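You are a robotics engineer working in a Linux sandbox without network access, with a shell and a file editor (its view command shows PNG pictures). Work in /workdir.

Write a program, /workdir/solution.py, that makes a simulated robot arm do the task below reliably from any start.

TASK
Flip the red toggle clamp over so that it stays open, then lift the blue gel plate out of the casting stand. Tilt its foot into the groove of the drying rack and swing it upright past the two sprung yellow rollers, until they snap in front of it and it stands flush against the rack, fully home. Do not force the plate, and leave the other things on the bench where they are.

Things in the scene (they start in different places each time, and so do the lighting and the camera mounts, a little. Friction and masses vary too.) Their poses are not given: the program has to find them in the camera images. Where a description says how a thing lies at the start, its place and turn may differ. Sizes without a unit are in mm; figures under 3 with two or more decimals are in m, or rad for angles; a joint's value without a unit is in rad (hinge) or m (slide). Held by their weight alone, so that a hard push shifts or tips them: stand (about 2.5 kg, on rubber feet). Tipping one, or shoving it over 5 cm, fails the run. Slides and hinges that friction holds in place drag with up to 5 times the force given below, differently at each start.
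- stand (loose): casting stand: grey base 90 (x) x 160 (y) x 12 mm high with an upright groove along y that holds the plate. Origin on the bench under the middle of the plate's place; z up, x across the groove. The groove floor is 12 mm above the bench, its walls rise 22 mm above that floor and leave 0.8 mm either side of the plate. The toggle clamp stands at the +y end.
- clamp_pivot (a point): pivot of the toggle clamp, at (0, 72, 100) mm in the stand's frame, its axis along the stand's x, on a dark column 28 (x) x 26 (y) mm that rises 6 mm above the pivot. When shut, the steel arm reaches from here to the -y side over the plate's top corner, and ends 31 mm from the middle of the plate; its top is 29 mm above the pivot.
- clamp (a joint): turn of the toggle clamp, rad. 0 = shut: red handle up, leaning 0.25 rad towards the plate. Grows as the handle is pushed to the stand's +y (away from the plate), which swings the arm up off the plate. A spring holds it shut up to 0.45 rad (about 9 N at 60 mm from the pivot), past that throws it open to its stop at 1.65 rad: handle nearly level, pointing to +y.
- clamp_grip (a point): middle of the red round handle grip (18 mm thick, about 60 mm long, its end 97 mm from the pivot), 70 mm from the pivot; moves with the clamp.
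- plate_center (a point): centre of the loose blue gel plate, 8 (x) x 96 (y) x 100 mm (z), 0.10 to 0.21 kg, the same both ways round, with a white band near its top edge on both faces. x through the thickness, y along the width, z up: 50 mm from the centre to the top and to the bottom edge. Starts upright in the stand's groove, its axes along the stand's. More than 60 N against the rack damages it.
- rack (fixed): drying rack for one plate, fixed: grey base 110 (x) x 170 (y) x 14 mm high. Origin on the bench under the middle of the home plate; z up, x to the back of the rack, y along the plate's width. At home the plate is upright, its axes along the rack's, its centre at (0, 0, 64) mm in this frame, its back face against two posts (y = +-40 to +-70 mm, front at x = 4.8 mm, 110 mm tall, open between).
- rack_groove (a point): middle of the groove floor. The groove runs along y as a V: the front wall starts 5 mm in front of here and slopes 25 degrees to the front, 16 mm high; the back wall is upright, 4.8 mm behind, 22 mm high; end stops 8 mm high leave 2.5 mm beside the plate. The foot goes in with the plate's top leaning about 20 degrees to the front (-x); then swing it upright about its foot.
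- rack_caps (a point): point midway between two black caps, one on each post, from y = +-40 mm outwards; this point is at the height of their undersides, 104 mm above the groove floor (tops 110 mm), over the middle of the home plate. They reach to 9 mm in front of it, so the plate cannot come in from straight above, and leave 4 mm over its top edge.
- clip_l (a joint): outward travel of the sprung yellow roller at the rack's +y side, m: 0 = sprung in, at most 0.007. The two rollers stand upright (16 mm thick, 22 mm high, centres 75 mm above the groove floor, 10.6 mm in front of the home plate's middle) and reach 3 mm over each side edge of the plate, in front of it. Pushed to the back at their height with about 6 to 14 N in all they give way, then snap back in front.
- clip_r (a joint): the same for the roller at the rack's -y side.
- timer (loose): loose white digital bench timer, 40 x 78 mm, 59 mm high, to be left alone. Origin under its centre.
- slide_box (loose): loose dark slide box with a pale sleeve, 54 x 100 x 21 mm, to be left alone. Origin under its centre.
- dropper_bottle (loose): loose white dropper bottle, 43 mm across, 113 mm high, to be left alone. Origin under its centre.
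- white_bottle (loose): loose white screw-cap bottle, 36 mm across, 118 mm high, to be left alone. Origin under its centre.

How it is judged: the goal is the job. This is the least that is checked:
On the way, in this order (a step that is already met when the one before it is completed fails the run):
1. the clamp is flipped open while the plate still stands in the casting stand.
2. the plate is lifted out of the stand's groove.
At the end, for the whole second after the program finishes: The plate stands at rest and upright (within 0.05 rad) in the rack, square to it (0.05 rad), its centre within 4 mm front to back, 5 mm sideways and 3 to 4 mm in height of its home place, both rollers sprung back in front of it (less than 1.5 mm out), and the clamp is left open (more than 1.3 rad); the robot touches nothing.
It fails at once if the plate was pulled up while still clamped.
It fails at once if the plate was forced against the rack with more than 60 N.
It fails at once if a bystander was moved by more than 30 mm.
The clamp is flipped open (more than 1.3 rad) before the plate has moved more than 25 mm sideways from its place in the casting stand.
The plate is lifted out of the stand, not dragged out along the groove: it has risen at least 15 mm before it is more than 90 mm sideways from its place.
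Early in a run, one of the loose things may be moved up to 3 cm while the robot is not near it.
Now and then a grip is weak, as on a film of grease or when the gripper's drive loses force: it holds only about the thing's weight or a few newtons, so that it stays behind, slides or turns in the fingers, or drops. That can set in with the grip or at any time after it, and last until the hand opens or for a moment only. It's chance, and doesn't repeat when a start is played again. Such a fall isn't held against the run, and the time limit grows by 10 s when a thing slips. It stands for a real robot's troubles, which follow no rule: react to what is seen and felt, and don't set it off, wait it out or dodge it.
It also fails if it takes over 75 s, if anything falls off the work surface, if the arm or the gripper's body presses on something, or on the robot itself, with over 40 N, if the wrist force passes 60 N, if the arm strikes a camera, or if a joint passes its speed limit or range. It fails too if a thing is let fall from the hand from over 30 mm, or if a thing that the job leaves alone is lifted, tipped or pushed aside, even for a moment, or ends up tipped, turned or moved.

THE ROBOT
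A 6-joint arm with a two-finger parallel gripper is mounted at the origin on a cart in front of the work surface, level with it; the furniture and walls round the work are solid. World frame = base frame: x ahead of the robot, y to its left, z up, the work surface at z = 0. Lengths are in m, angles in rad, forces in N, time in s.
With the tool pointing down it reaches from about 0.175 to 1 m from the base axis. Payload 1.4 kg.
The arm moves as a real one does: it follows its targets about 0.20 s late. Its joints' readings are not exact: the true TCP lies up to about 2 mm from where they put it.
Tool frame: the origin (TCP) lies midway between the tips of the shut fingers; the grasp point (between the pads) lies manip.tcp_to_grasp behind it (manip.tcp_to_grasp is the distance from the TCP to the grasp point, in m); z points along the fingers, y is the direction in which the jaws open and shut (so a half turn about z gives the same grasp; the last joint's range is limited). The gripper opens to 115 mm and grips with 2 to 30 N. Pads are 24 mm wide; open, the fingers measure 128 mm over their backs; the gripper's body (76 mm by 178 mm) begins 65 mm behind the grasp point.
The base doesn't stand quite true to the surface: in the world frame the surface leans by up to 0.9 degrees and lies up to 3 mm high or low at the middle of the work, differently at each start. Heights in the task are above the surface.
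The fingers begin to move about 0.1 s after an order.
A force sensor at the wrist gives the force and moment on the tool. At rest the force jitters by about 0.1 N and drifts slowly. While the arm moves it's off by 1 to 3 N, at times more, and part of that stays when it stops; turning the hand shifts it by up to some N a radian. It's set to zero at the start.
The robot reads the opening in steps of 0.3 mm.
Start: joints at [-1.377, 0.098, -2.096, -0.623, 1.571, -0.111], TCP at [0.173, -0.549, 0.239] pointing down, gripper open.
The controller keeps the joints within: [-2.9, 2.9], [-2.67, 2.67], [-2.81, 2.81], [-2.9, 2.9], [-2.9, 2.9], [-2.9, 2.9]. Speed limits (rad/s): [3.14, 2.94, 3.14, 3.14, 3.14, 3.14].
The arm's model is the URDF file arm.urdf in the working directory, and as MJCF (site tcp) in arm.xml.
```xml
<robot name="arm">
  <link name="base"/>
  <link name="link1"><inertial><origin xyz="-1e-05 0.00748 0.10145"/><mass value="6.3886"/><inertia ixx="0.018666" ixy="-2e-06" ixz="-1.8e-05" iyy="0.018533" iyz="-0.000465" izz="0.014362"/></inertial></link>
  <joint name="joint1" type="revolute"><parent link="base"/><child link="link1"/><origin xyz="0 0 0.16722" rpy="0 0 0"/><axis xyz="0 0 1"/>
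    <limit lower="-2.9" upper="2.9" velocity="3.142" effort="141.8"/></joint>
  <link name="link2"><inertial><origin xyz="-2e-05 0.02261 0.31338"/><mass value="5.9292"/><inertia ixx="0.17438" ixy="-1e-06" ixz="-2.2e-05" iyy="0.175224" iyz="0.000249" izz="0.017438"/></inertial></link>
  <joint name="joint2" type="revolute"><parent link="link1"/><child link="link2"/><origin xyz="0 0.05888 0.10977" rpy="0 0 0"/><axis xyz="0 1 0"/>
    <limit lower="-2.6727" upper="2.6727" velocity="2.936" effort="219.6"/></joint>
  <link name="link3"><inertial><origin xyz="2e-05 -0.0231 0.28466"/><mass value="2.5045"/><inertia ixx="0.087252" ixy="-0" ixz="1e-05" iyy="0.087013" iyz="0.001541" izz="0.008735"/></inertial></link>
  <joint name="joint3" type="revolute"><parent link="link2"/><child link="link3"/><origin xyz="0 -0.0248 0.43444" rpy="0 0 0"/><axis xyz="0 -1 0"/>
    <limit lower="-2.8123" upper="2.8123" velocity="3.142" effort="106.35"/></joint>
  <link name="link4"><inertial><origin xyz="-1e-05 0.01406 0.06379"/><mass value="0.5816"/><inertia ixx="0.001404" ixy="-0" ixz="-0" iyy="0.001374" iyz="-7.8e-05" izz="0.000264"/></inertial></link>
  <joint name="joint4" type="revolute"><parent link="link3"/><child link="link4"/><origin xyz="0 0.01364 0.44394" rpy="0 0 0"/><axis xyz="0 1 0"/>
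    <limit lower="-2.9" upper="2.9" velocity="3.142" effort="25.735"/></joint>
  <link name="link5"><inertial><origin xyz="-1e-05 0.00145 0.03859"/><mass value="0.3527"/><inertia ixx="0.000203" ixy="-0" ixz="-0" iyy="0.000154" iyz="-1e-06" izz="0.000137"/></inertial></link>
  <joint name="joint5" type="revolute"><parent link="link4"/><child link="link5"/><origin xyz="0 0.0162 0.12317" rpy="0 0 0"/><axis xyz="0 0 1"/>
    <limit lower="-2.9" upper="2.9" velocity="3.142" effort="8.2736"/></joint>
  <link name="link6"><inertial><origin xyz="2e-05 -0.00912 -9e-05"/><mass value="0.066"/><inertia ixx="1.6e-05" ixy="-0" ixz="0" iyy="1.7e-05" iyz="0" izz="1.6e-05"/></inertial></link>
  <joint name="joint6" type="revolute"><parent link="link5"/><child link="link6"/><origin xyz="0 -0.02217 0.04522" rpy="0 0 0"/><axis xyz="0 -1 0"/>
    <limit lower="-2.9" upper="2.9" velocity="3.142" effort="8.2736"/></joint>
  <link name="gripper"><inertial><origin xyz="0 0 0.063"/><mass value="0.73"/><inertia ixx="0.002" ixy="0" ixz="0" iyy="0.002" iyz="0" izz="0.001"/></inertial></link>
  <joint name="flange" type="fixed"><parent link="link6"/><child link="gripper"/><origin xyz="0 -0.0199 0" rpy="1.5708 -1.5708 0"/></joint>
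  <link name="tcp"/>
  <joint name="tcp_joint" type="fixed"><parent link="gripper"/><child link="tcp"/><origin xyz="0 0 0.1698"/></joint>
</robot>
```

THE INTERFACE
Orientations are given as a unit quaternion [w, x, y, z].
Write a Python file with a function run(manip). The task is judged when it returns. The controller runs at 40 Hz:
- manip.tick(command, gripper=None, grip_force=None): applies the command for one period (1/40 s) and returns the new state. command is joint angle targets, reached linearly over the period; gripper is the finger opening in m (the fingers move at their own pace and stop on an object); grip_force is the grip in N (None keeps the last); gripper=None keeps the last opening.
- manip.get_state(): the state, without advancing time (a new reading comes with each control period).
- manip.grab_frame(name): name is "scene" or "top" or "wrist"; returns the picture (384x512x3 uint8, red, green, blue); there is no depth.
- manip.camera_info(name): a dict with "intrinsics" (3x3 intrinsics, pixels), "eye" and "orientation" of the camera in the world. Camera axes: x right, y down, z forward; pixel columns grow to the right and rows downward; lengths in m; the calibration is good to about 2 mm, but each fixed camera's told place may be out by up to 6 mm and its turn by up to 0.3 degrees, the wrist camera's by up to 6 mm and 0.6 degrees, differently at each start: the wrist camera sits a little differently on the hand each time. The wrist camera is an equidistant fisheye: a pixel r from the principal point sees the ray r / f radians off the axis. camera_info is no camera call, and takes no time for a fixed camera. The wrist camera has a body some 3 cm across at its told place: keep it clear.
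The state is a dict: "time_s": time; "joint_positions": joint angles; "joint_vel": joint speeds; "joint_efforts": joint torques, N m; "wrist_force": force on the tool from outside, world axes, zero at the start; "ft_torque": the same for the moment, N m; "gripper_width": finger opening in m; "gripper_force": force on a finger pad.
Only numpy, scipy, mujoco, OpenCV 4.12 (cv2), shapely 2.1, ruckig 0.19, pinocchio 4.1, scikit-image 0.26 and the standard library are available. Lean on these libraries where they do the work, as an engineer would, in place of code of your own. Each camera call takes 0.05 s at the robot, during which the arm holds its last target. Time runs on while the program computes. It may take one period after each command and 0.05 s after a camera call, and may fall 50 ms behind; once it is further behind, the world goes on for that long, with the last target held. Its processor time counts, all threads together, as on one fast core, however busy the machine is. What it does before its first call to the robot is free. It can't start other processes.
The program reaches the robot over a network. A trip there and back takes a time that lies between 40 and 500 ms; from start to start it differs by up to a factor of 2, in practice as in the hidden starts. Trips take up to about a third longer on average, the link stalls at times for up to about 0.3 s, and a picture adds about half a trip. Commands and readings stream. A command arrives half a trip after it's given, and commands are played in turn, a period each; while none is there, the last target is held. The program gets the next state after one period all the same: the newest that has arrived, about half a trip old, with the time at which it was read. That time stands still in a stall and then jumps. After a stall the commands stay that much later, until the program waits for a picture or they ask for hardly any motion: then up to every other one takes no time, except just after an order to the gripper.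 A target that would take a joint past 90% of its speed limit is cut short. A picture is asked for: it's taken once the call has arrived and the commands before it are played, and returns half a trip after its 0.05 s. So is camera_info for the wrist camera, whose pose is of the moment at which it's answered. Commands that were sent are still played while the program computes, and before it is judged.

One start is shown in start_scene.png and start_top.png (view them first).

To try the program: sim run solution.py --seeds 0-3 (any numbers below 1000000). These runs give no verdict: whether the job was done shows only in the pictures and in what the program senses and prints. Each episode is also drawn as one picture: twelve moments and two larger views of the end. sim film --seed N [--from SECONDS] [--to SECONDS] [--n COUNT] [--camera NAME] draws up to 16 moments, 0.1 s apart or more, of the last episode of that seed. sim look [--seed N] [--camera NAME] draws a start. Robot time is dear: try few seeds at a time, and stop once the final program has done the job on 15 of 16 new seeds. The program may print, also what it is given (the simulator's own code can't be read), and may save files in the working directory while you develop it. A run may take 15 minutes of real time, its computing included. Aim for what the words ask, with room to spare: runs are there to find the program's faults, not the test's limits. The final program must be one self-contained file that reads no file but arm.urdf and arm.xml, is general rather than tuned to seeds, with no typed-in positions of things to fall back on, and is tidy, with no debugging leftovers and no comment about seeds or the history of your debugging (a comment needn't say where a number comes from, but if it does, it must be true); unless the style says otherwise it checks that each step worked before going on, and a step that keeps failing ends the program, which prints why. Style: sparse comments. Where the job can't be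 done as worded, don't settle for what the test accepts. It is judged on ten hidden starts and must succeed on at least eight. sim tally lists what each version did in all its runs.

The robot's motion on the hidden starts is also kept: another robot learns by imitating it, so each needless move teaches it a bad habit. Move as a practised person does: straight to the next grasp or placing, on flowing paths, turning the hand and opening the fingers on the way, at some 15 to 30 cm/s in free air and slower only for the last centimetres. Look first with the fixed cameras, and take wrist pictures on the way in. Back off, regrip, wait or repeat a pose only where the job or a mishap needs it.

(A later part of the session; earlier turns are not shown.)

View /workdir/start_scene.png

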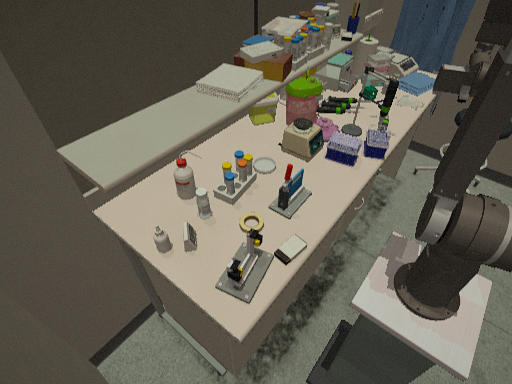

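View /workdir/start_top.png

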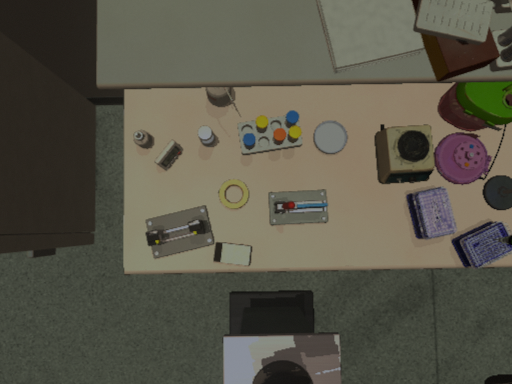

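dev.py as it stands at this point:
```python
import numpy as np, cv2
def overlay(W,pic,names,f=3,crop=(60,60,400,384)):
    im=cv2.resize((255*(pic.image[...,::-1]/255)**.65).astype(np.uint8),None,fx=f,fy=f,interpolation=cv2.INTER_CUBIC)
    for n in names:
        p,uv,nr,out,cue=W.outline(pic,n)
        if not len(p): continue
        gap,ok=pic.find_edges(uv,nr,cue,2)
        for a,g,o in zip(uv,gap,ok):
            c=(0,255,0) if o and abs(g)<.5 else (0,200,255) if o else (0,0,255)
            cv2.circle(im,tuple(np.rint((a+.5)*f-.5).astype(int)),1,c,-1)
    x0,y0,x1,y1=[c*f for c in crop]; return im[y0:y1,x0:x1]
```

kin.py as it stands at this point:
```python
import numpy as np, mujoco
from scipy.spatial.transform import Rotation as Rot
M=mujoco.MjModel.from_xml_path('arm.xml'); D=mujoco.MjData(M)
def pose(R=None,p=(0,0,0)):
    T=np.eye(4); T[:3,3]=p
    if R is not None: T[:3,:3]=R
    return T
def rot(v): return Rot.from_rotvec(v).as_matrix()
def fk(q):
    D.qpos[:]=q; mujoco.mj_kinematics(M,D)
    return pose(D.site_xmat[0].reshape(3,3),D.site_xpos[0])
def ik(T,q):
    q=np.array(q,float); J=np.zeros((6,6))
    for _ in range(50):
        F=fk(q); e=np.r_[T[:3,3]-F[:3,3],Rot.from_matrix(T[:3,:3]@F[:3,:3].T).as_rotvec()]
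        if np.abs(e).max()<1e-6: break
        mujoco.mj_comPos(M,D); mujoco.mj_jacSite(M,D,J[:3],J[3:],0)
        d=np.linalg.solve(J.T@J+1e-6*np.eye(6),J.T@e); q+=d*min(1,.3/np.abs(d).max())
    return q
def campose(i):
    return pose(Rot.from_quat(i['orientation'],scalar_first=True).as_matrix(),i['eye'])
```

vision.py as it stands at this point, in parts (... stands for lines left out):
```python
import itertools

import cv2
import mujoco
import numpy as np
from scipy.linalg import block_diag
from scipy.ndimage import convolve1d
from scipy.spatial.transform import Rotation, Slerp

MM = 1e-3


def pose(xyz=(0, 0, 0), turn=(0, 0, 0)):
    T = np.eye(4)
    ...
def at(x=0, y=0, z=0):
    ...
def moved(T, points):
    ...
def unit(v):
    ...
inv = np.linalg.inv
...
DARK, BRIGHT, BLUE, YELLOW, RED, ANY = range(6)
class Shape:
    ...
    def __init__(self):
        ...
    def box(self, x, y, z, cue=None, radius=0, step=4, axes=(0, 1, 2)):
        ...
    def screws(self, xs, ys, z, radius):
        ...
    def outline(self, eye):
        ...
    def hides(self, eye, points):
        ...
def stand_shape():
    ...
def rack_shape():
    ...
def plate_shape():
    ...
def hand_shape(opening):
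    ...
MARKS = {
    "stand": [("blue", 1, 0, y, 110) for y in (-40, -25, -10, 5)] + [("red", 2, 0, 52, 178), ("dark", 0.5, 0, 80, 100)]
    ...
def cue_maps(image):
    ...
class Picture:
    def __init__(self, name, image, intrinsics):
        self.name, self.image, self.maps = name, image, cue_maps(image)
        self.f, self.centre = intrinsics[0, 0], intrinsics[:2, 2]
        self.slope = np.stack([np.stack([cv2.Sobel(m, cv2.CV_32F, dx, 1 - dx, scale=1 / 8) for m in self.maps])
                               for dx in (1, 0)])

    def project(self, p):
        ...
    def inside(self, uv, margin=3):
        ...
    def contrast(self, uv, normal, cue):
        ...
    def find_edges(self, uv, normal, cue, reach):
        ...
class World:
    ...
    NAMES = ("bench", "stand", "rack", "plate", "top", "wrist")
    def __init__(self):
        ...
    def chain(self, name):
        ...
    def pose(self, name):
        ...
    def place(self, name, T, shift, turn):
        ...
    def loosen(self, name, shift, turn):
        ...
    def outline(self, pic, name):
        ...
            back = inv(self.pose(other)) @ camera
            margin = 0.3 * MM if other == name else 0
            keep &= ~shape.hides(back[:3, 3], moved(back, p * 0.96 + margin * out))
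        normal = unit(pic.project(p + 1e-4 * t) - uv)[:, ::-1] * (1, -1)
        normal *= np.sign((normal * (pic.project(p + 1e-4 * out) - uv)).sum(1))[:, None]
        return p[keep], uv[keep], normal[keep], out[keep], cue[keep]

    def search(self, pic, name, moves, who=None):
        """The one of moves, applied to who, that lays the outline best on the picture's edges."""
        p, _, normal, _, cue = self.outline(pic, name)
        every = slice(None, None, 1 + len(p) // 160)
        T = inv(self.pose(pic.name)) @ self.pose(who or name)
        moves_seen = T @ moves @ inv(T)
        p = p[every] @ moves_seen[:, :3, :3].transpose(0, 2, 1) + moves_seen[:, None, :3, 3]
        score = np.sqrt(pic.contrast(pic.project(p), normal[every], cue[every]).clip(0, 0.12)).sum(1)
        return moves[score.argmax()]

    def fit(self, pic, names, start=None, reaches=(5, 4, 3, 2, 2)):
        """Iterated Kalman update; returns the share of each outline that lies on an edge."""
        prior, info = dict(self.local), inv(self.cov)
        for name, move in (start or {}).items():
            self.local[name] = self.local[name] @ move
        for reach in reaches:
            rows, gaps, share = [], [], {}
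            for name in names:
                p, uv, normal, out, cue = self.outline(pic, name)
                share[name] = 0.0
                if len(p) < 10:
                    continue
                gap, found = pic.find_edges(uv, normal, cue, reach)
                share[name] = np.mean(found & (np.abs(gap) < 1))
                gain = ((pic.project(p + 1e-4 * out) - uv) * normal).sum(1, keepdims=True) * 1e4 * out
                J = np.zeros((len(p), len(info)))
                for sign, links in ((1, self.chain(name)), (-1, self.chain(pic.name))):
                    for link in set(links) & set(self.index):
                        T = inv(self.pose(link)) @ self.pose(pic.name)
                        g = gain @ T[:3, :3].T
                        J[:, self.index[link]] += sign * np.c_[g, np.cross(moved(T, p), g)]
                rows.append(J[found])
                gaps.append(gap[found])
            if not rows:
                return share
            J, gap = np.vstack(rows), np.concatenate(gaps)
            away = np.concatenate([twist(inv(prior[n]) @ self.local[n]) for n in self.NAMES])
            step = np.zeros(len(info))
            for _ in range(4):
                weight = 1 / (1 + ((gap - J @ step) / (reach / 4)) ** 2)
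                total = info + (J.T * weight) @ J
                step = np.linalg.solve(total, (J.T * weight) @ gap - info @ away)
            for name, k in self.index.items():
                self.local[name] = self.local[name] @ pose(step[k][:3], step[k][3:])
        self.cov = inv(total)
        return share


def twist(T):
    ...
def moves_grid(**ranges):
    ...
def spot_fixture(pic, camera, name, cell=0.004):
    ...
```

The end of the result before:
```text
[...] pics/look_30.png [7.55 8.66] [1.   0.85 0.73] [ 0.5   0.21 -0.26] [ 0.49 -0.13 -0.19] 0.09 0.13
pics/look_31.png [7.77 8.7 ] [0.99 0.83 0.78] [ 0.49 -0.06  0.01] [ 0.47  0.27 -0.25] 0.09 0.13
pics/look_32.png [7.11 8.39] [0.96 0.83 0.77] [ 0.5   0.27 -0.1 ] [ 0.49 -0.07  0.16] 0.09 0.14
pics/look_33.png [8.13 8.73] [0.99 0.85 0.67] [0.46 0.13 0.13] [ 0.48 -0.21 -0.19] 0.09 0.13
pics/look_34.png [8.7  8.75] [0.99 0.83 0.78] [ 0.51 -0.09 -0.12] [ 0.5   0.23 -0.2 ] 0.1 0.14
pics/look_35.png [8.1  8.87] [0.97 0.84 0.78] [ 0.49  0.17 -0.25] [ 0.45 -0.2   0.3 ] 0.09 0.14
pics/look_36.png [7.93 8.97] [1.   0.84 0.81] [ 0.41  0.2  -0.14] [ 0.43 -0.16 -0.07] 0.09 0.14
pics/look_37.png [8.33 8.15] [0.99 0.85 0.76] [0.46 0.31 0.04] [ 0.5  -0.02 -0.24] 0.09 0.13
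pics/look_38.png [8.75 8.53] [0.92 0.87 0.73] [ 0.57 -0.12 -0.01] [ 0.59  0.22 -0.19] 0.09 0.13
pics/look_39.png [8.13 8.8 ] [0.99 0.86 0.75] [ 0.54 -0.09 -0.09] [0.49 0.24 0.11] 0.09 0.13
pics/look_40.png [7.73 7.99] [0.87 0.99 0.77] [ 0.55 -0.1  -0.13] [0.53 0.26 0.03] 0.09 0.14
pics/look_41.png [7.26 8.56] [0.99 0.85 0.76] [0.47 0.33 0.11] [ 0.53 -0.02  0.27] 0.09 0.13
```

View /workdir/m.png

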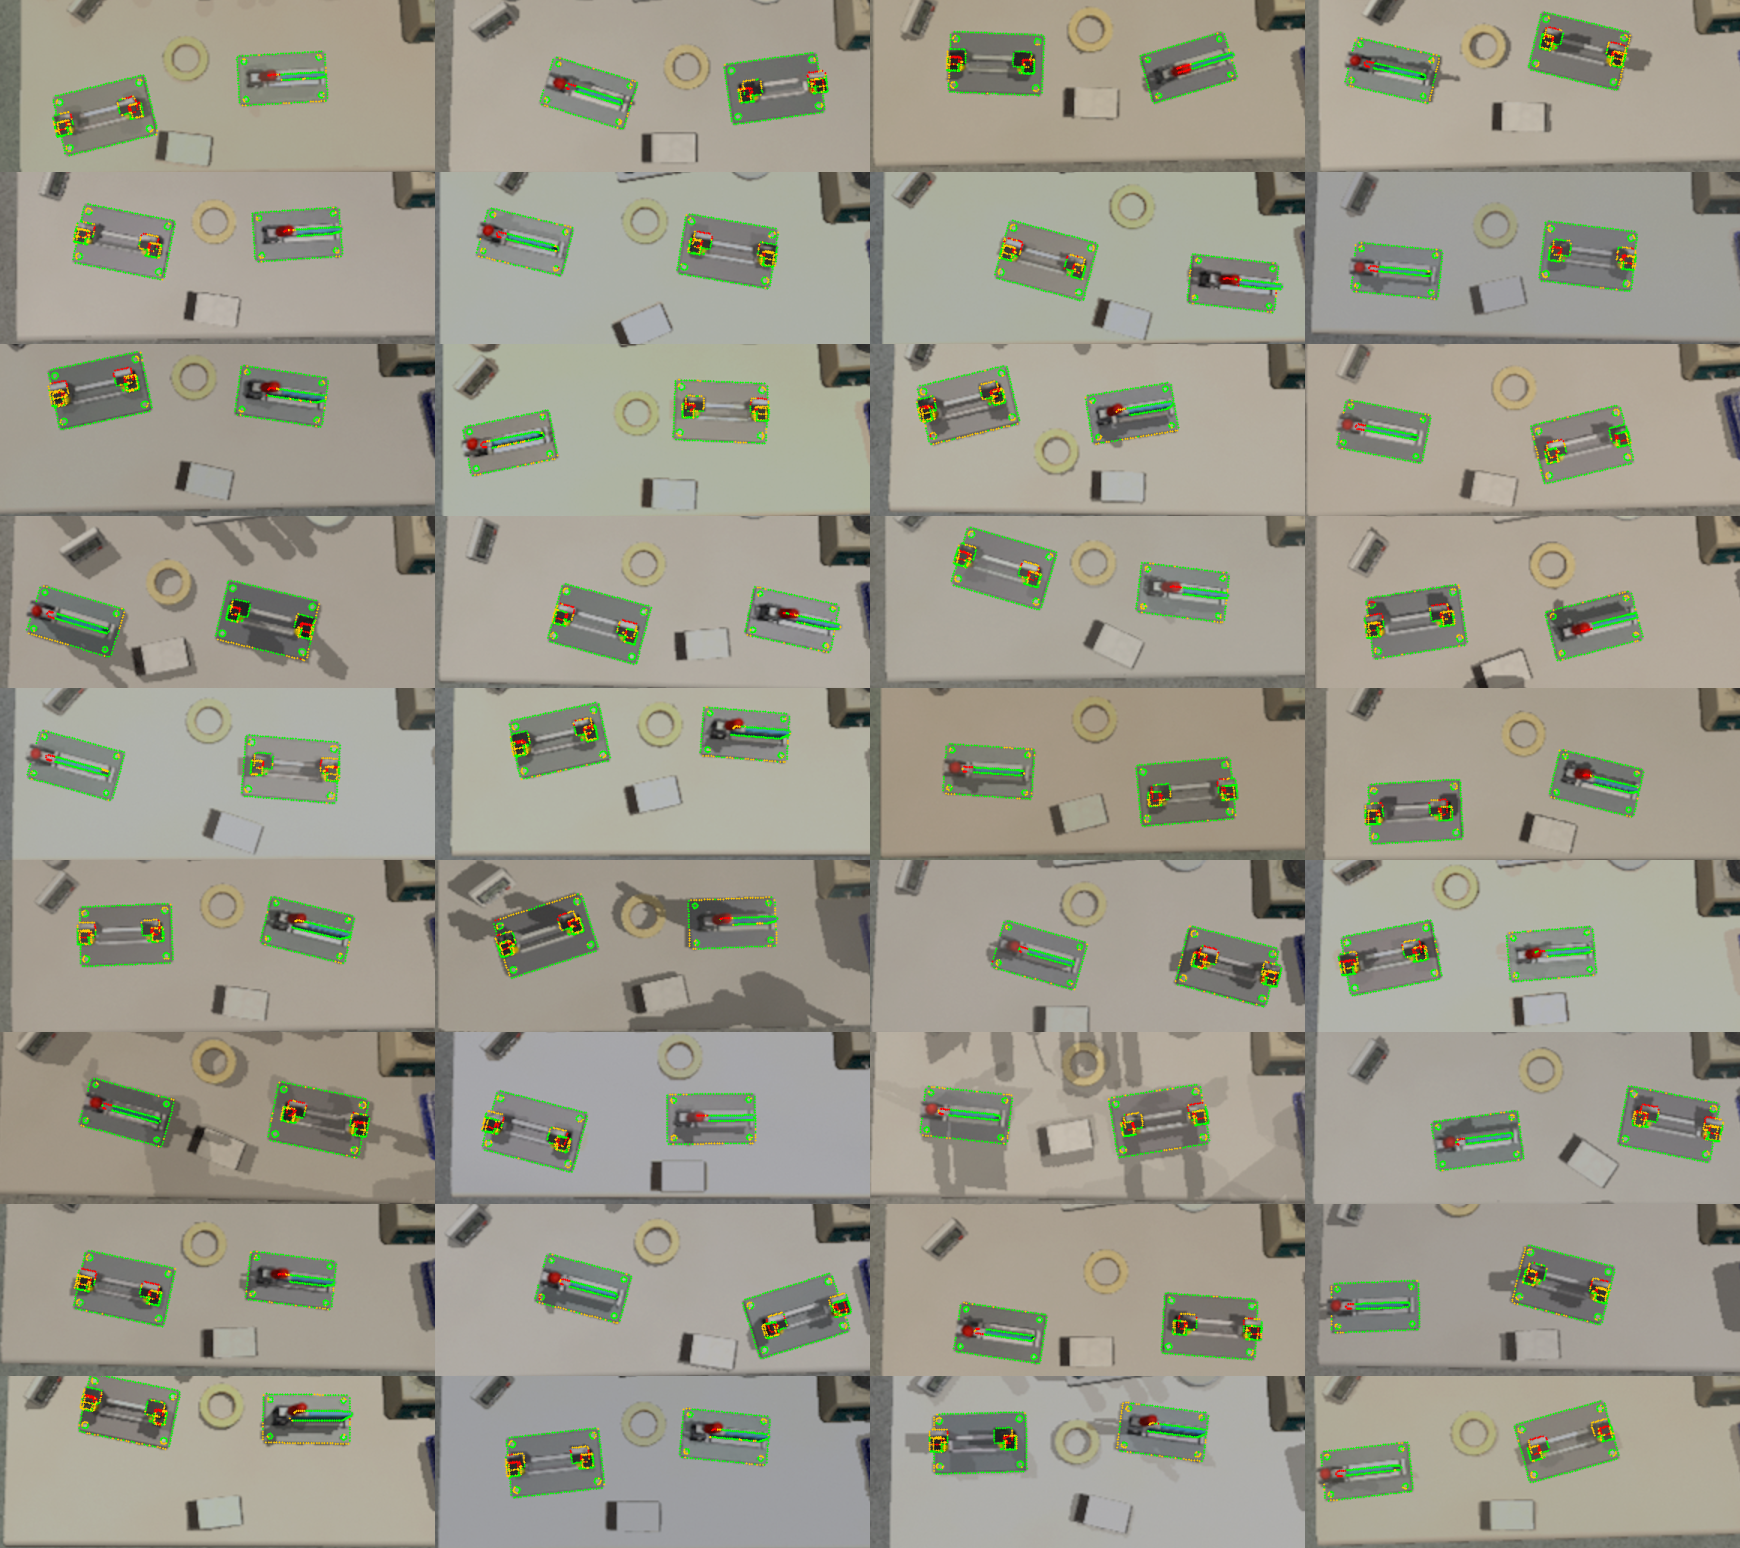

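```bash
cd /workdir; python - <<'E'
s=open('vision.py').read()
a=s.index("    def search(self"); b=s.index("    def fit(self")
s=s[:a]+'''    def search(self, pic, names, moves, who=None):
        """The move of who (by default the first of names) that lays the outlines best on the picture's edges."""
        p, _, normal, _, cue = (np.concatenate(part) for part in zip(*(self.outline(pic, n) for n in names)))
        few = slice(None, None, 1 + len(p) // 140)
        T = inv(self.pose(pic.name)) @ self.pose(who or names[0])
        seen = (T @ moves @ inv(T)).astype(np.float32)
        p = p[few].astype(np.float32) @ seen[:, :3, :3].transpose(0, 2, 1) + seen[:, None, :3, 3]
        score = np.sqrt(pic.contrast(pic.project(p), normal[few], cue[few]).clip(0, 0.12)).sum(1)
        return moves[score.argmax()]

'''+s[b:]
s=s.replace("intrinsics[0, 0], intrinsics[:2, 2]","float(intrinsics[0, 0]), intrinsics[:2, 2].astype(np.float32)")
s=s.replace("from scipy.linalg import block_diag\n","").replace("Rotation, Slerp","Rotation")
open('vision.py','w').write(s)
E
cat > task.py <<'E'


# ---------------------------------------------------------------- arm

RATE = 40
FAST, NEAR, SLOW = 0.28, 0.12, 0.04
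TURN_RATE = 1.0


class Failed(Exception):
    pass


class Arm:
    def __init__(self, manip):
        self.model = mujoco.MjModel.from_xml_path("arm.xml")
        self.data = mujoco.MjData(self.model)
        self.manip = manip
        self.state = manip.get_state()
        self.target = np.array(self.state["joint_positions"])

    def fk(self, q):
        self.data.qpos[:] = q
        mujoco.mj_kinematics(self.model, self.data)
        T = np.eye(4)
        T[:3, :3], T[:3, 3] = self.data.site_xmat[0].reshape(3, 3), self.data.site_xpos[0]
        return T

    def ik(self, T, q):
        J = np.zeros((6, 6))
        for _ in range(30):
            now = self.fk(q)
            error = np.r_[T[:3, 3] - now[:3, 3], Rotation.from_matrix(T[:3, :3] @ now[:3, :3].T).as_rotvec()]
            if np.abs(error).max() < 2e-5:
                if (np.abs(q) < self.model.jnt_range[:, 1] - 0.01).all():
                    return q
                break
            mujoco.mj_comPos(self.model, self.data)
            mujoco.mj_jacSite(self.model, self.data, J[:3], J[3:], 0)
            q = q + np.linalg.solve(J.T @ J + 1e-6 * np.eye(6), J.T @ error)
        raise Failed("a pose is out of the arm's reach")

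    def hand(self):
        return self.fk(self.state["joint_positions"])

    def tick(self, q, opening=None):
        self.target = q
        self.state = self.manip.tick(q, gripper=opening, grip_force=GRIP_FORCE)

    def hold(self, seconds, opening=None):
        for k in range(round(seconds * RATE)):
            self.tick(self.target, opening if k == 0 else None)

    def path(self, stops, blend):
        """Hand poses, a period apart, through (pose, speed) stops with the corners rounded off."""
        first = self.fk(self.target)
        knots, times = [np.r_[first[:3, 3], 0, 0, 0]], [0]
        for T, speed in stops:
            knots.append(np.r_[T[:3, 3], twist(T @ inv(first))[3:]])
            step = knots[-1] - knots[-2]
            times.append(times[-1] + max(np.linalg.norm(step[:3]) / speed, np.linalg.norm(step[3:]) / TURN_RATE, 1e-3))
        window = np.hanning(round(blend * RATE) | 1)
        clock = np.arange(-blend / 2 + 2 / RATE, times[-1] + blend / 2, 1 / RATE)
        track = np.array([np.interp(clock, times, column) for column in np.array(knots).T]).T
        track = convolve1d(track, window / window.sum(), axis=0, mode="nearest")
        first[:3, 3] = 0
        return [pose(v[:3], v[3:]) @ first for v in track]

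    def move(self, stops, opening=None, watch=None, blend=0.45):
        """Follow stops; if watch objects on the way, ease to a halt and return what it said."""
        joints = [self.target]
        for T in self.path(stops, blend):
            joints.append(self.ik(T, joints[-1]))
        for k, q in enumerate(joints[1:]):
            self.tick(q, opening if k == 0 else None)
            trouble = watch and watch()
            if trouble:
                for fade in (0.8, 0.6, 0.4, 0.2):
                    self.tick(self.target + fade * (q - joints[k]))
                return trouble
        return None


# ---------------------------------------------------------------- the job

GRIP_FORCE = 20
DOWN = np.array([[0, -1, 0, 0], [-1, 0, 0, 0], [0, 0, -1, 0], [0, 0, 0, 1.0]])
GRASP = at(z=18) @ DOWN  # hand in the plate's frame: the top 32 mm lie between the pads
CRADLE, OPEN = 8 * MM, 34 * MM
LEAN = np.radians(22)


def in_rack(lean, x=0, lift=0):
    """Plate in the rack's frame: leaning to the front, its foot at x, its lowest edge lift above the groove floor."""
    return at(x, 0, 14 + lift + 4 * np.sin(lean)) @ pose(turn=(0, -lean, 0)) @ at(z=50)


class Job:
    def __init__(self, manip):
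        self.manip, self.arm, self.world, self.lens = manip, Arm(manip), World(), {}

    def picture(self, name="wrist"):
        if name == "wrist":
            self.arm.hold(0.2)
        image = self.manip.grab_frame(name)
        self.arm.state = self.manip.get_state()
        self.world.local["hand"] = self.arm.hand()
        self.world.shape["hand"] = hand_shape(self.arm.state["gripper_width"])
        return Picture(name, image, self.lens[name])

    def pressing(self, limit):
        """A watch that objects when the wrist force has changed by more than limit."""
        rest = np.array(self.arm.state["wrist_force"])
        return lambda: "blocked" if np.linalg.norm(self.arm.state["wrist_force"] - rest) > limit else None

    def survey(self):
        w, mounts = self.world, {}
        for name in ("top", "wrist"):
            info = self.manip.camera_info(name)
            self.lens[name] = np.array(info["intrinsics"])
            mounts[name] = pose(info["eye"], Rotation.from_quat(np.roll(info["orientation"], -1)).as_rotvec())
        w.place("wrist", inv(self.arm.hand()) @ mounts["wrist"], 4, 7)
        for _ in range(3):
            pic = self.picture("top")
            found = {name: spot_fixture(pic, mounts["top"], name)[0] for name in MARKS}
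            bench = pose((found["stand"][:3, 3] + found["rack"][:3, 3]) / 2)
            w.place("top", mounts["top"], 4, 3.5)
            w.place("bench", bench, (0.01, 0.01, 2.5), (9, 9, 0.01))
            w.place("plate", at(z=62), (0.4, 1.5, 0.2), (3, 10, 5))
            for name in found:
                w.place(name, inv(bench) @ found[name], (20, 20, 0.5), (1.5, 1.5, 100))
            nudges = moves_grid(x=range(-8, 9, 2), y=range(-8, 9, 2), rz=range(-90, 91, 30))
            start = {name: w.search(pic, [name], nudges) for name in found}
            if min(w.fit(pic, ("stand", "plate", "rack"), start, (3, 2, 2)).values()) > 0.5:
                return
        raise Failed("the stand and the rack were not found in the top picture")

    def sight_stand(self):
        """First close look: the wrist camera's mount from the pads, then the stand, which may have been moved."""
        w = self.world
        w.loosen("stand", (15, 15, 0.1), (0.1, 0.1, 50))
        pic = self.picture()
        shifts = np.arange(-10, 10.1, 0.8)
        start = inv(w.search(pic, ["hand"], moves_grid(x=shifts, y=shifts, z=(-4, 0, 4)), "wrist"))
        w.fit(pic, ["hand"], {"wrist": start}, (4, 2))
        shifts = np.arange(-42, 43, 2)
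        start = w.search(pic, ["stand", "plate"], moves_grid(x=shifts, y=shifts, rz=(-80, 0, 80)))
        share = w.fit(pic, ("stand", "plate", "hand"), {"stand": start})
        if min(share.values()) < 0.5:
            raise Failed("the stand was not found in the wrist picture")

    def handle_is_up(self, pic):
        w = self.world
        lean, reach = (v.ravel() for v in np.meshgrid(np.arange(-0.25, 0.5, 0.1), np.arange(45, 90, 5)))
        points = moved(w.pose("stand"), np.c_[0 * lean, 72 + reach * np.sin(lean), 100 + reach * np.cos(lean)] * MM)
        uv = pic.project(moved(inv(w.pose("wrist")), points))
        u, v = np.rint(uv[pic.inside(uv)]).astype(int).T
        return (pic.maps[RED][v, u] > 0.25).sum() > 3

    def open_clamp(self):
        w, arm = self.world, self.arm

        def over(y, z):
            return w.pose("stand") @ at(0, y, z) @ DOWN

        arm.move([(over(-120, 205), FAST), (over(-25, 176), FAST)], CRADLE, blend=0.7)
        self.sight_stand()
        for attempt in range(3):
            push = [(over(10, 172), NEAR), (over(78 + 6 * attempt, 172), 0.08)]
            arm.move(push, CRADLE, self.pressing(22), blend=0.35)
            arm.move([(over(10, 172), 0.2), (w.pose("plate") @ at(z=58) @ GRASP, 0.18)], OPEN)
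            pic = self.picture()
            w.loosen("stand", (2, 2, 0.4), (1, 1, 10))
            w.loosen("plate", (0.3, 0.5, 0.1), (1, 15, 3))
            start = w.search(pic, ["stand", "plate"], moves_grid(x=range(-8, 9), y=range(-8, 13), rz=(-40, 0, 40)))
            if min(w.fit(pic, ("stand", "plate", "hand"), {"stand": start}).values()) < 0.5:
                raise Failed("lost sight of the plate in the stand")
            if not self.handle_is_up(pic):
                return
        raise Failed("the clamp does not stay open")

    def grasp(self):
        w, arm = self.world, self.arm
        plate = w.pose("plate")
        if arm.move([(plate @ at(z=38) @ GRASP, NEAR), (plate @ GRASP, 0.1)], OPEN, self.pressing(12), blend=0.35):
            raise Failed("the fingers met something on the way to the plate")
        arm.hold(0.1, 0)
        for _ in range(2 * RATE):
            arm.hold(1 / RATE)
            if arm.state["gripper_width"] < 10 * MM and arm.state["gripper_force"] > 1:
                break
        arm.hold(0.1)
        if not 6 * MM < arm.state["gripper_width"] < 10 * MM:
            raise Failed("the fingers did not close on the plate")
        w.parent["plate"] = "hand"
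        w.place("plate", inv(GRASP), (0.2, 1.5, 1.5), (15, 3, 3))

    def holding(self, plate):
        """Hand pose that brings the held plate to a pose."""
        return plate @ inv(self.world.local["plate"])

    def carry(self):
        w, arm = self.world, self.arm
        lifted, rack = w.pose("plate"), w.pose("rack")
        stops = [(lifted @ at(z=25), NEAR), (lifted @ at(z=155), FAST),
                 (rack @ in_rack(0.7 * LEAN, -40, 150), FAST), (rack @ in_rack(LEAN, -28, 42), 0.22)]
        lost = arm.move([(self.holding(T), v) for T, v in stops], blend=0.6,
                        watch=lambda: arm.state["gripper_width"] < 5 * MM)
        if lost:
            raise Failed("lost the plate")
        pic = self.picture()
        w.loosen("rack", 1, 2)
        shifts = np.arange(-18, 18.1, 1.5)
        start = w.search(pic, ["rack"], moves_grid(x=shifts, y=shifts, z=(-3, 0, 3), rz=(-30, 0, 30)))
        share = w.fit(pic, ("rack", "plate", "hand"), {"rack": start})
        if min(share.values()) < 0.5:
            raise Failed("rack or plate not seen")

    def seat(self):
        w, arm = self.world, self.arm
        rack = w.pose("rack")
        seated = in_rack(LEAN, 0, 1)
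        stops = [(seated @ at(z=28), 0.08), (seated @ at(z=12), 0.06), (seated, 0.03)]
        stops += [(in_rack(LEAN * k, 0.6 * (1 - k), 1), 0.04 if k > 0.15 else 0.015) for k in np.linspace(0.9, 0, 10)]
        if arm.move([(self.holding(rack @ T), v) for T, v in stops], watch=self.pressing(28), blend=0.25):
            raise Failed("blocked")
        pic = self.picture()
        w.loosen("rack", 0.5, 1)
        w.loosen("plate", (0.5, 1, 1), (10, 10, 5))
        w.fit(pic, ("rack", "plate", "hand"))

    def release(self):
        w, arm = self.world, self.arm
        home = w.pose("rack") @ in_rack(0, 0.6)
        arm.hold(0.3, 0.026)
        arm.move([(home @ at(z=20) @ GRASP, NEAR), (home @ at(z=90) @ GRASP, 0.2)])
        w.parent["plate"] = "rack"
        w.place("plate", in_rack(0, 0.6), 2, 20)
        w.loosen("rack", 0.5, 1)
        w.fit(self.picture(), ("rack", "plate", "hand"))


def run(manip):
    job = Job(manip)
    try:
        job.survey()
        job.open_clamp()
        job.grasp()
        job.carry()
        job.seat()
        job.release()
    except Failed as why:
        print("stopped:", why)
E
cat > wrap.py <<'E'

import pickle, copy, time as _t, traceback
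_run=run
class _M:
    def __init__(s,m): s.m=m; s.log=[]; s.t=0; s.fits=[]; s.marks=[]; s.pics=[]
    def __getattr__(s,a): return getattr(s.m,a)
    def tick(s,q,gripper=None,grip_force=None):
        r=s.m.tick(q,gripper=gripper,grip_force=grip_force); s.log.append((np.array(q),gripper,r)); s.t=r['time_s']; return r
    def grab_frame(s,n):
        im=s.m.grab_frame(n); s.pics.append((n,im,s.m.get_state())); return im
def run(manip):
    np.set_printoptions(precision=1,suppress=True,linewidth=170)
    m=_M(manip); fit=World.fit
    def f(w,pic,names,start=None,*a,**k):
        before=(dict(w.local),dict(w.parent),w.cov.copy())
        r=fit(w,pic,names,start,*a,**k)
        m.fits.append((pic.name,pic.image,pic.f,pic.centre,names,before,dict(w.local),dict(w.parent),m.m.get_state()))
        s=' '.join(f'{n}={v:.2f}' for n,v in r.items())
        if 'plate' in names and w.parent['plate']=='hand': s+=f" inhand{twist(GRASP@w.local['plate'])*1e3}"
        if 'plate' in names and 'rack' in names and pic.name=='wrist': s+=f" inrack{twist(inv(w.pose('rack')@at(z=64))@w.pose('plate'))*1e3}"
        for n in ('stand','rack'):
            if n in names: s+=f" d{n}{(twist(inv(before[0]['bench']@before[0][n])@w.pose(n))*1e3)[[0,1,2,5]]}"
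        if pic.name=='top': s+=f" {[twist(w.pose(n))[[0,1,5]]*1e3 for n in ('stand','rack')]}"
        print(f'{m.t:.1f} fit',s); return r
    World.fit=f
    saved={}
    for n in STEPS:
        if hasattr(Job,n):
            saved[n]=getattr(Job,n)
            def g(s,*a,_o=saved[n],_n=n,**k):
                m.marks.append((_n,len(m.log))); print(f'{m.t:.1f} >{_n}'); return _o(s,*a,**k)
            setattr(Job,n,g)
    try: _run(m)
    except Exception: print(traceback.format_exc())
    World.fit=fit
    for n in saved: setattr(Job,n,saved[n])
    tag=int(m.pics[0][1].sum())%100000
    pickle.dump(dict(log=m.log,fits=m.fits,marks=m.marks,pics=m.pics,info={c:manip.camera_info(c) for c in('top','scene')}),open(f'data/r{tag}.pkl','wb')); print('tag',tag)
STEPS=['open_clamp','grasp','carry','seat','release','regrip','find_plate','put_back','pick_up']
E
cat > mk.sh <<'E'
cat vision.py task.py > solution.py; cat solution.py wrap.py > dbg.py
E
sh mk.sh
cat > reach.py <<'E'
from solution import *
class Mn:
    def get_state(s): return {'joint_positions':np.array([0,.2,-2.3,-1,1.57,1.6])}
a=Arm(Mn()); a.model.jnt_range[:,1]=9
for x in (.42,.44,.46):
  for y,yaw in ((-.2,.3),(-.05,0),(0,-.3),(0.15,.3),(.3,-.3)):
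    r=pose((x,y,0),(0,0,yaw))
    print(x,y,yaw,[np.round(a.ik(r@T@GRASP,a.target)[[2,5]],2).tolist() for T in (in_rack(.7*LEAN,-40,150),in_rack(LEAN,-28,42),in_rack(LEAN))])
E
python reach.py; sim run dbg.py --seeds 0
```

```text
0.42 -0.2 0.3 [[-2.55, 0.48], [-2.67, 0.45], [-2.62, 0.51]]
0.42 -0.05 0 [[-2.73, 1.21], [-2.85, 1.2], [-2.76, 1.24]]
0.42 0 -0.3 [[-2.72, 1.77], [-2.84, 1.77], [-2.75, 1.75]]
0.42 0.15 0.3 [[-2.69, 1.44], [-2.79, 1.44], [-2.71, 1.45]]
0.42 0.3 -0.3 [[-2.41, 2.53], [-2.5, 2.55], [-2.46, 2.5]]
0.44 -0.2 0.3 [[-2.52, 0.51], [-2.63, 0.49], [-2.58, 0.55]]
0.44 -0.05 0 [[-2.69, 1.23], [-2.8, 1.23], [-2.72, 1.26]]
0.44 0 -0.3 [[-2.68, 1.77], [-2.79, 1.78], [-2.71, 1.76]]
0.44 0.15 0.3 [[-2.65, 1.43], [-2.75, 1.43], [-2.66, 1.44]]
0.44 0.3 -0.3 [[-2.38, 2.51], [-2.46, 2.52], [-2.42, 2.47]]
0.46 -0.2 0.3 [[-2.48, 0.55], [-2.59, 0.52], [-2.54, 0.58]]
0.46 -0.05 0 [[-2.65, 1.25], [-2.76, 1.25], [-2.67, 1.27]]
0.46 0 -0.3 [[-2.64, 1.78], [-2.74, 1.78], [-2.66, 1.76]]
0.46 0.15 0.3 [[-2.61, 1.42], [-2.71, 1.42], [-2.62, 1.43]]
0.46 0.3 -0.3 [[-2.35, 2.48], [-2.43, 2.49], [-2.39, 2.45]]
seed 0: ran (17.52 s, 0.55 s of it while the program computed)
  peaks (forces smoothed over 0.04 s; joint_speed as a share of its limit): {'wrist_N': 13.98, 'joint_speed': 0.36}
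  printed:
    0.0 fit stand=0.99 plate=0.85 rack=0.77 dstand[0.  0.7 2.7 6.2] drack[  2.5  -0.2   1.  -14.5] [array([ 476.3,  160.7, -293.8]), array([ 490.5, -163.9,  135.5])]
    0.0 >open_clamp
    3.8 fit hand=0.82
    3.8 fit stand=0.98 plate=0.99 hand=0.80 dstand[-2.9 -0.2 -0.9  0.3]
    6.7 fit stand=0.99 plate=1.00 hand=0.90 dstand[-0.2 -0.6  0.2  0.9]
    6.7 >grasp
    8.2 >carry
    11.9 fit rack=0.80 plate=0.99 hand=0.61 inhand[ 0.  -0.1 -0.7  1.6 -2.3  0.1] inrack[ -41.    -0.6   42.1   -0.9 -383.9    2.1] drack[-4.4  0.  -0.3 -0.9]
    11.9 >seat
    14.4 fit rack=0.81 plate=0.95 hand=0.70 inhand[-0.3 -0.1 -0.7  1.   3.8  1. ] inrack[ 1.1 -0.2  1.1 -0.7  2.5  0.4] drack[-1.5  0.4 -0.6  0.2]
    14.4 >release
    16.0 fit rack=0.89 plate=0.97 hand=0.85 inrack[ 1.  -0.7 -0.3 -2.8  0.5 -1.9] drack[-0.2  0.  -0.4 -0.8]
    tag 28422
seed 0 drawn, picture: /workdir/pics/film_3_0.png
1 run
```

View /workdir/pics/film_3_0.png

```bash
cd /workdir; cat > show.py <<'E'
import sys,pickle
from solution import *
from dev import overlay
import kin
d=pickle.load(open(f'data/r{sys.argv[1]}.pkl','rb')); o=[]
for name,im,f,c,names,before,local,parent,st in d['fits']:
    if name!='wrist' or list(names)==['hand']: continue
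    W=World(); W.local=local; W.parent=parent; W.shape['hand']=hand_shape(st['gripper_width'])
    o.append(overlay(W,Picture(name,im,np.array([[f,0,c[0]],[0,f,c[1]]])),names,f=2,crop=(110,64,400,384)))
o=o[-6:]; o+=[o[0]*0]*(6-len(o)); top=np.vstack([np.hstack(o[:3]),np.hstack(o[3:])])
L=d['log']; H=420; pl=np.full((H,top.shape[1],3),255,np.uint8); x=np.linspace(0,pl.shape[1]-1,len(L))
def line(v,c,s,z=210): cv2.polylines(pl,[np.c_[x,z-np.array(v)*s].astype(np.int32)],False,c,1,cv2.LINE_AA)
for k in range(-20,21,5): cv2.line(pl,(0,210-k*10),(2000,210-k*10),(220,220,220))
for j,c in enumerate([(0,0,255),(0,160,0),(255,0,0)]): line([r['wrist_force'][j] for _,_,r in L],c,10)
line([r['gripper_force'] for _,_,r in L],(0,0,0),5,415); line([r['gripper_width']*1e3 for _,_,r in L],(200,0,200),3,415)
P=np.array([kin.fk(r['joint_positions'])[:3,3] for _,_,r in L]); line(np.r_[0,np.linalg.norm(np.diff(P,axis=0),axis=1)*40],(0,160,220),400,415)
for n,i in d['marks']:
    i=min(i,len(L)-1); cv2.line(pl,(int(x[i]),0),(int(x[i]),H),(120,120,120)); cv2.putText(pl,n,(int(x[i]),15),0,.5,(0,0,0))
cv2.imwrite('m.png',np.vstack([top,pl]))
E
python show.py 28422
```

View /workdir/m.png

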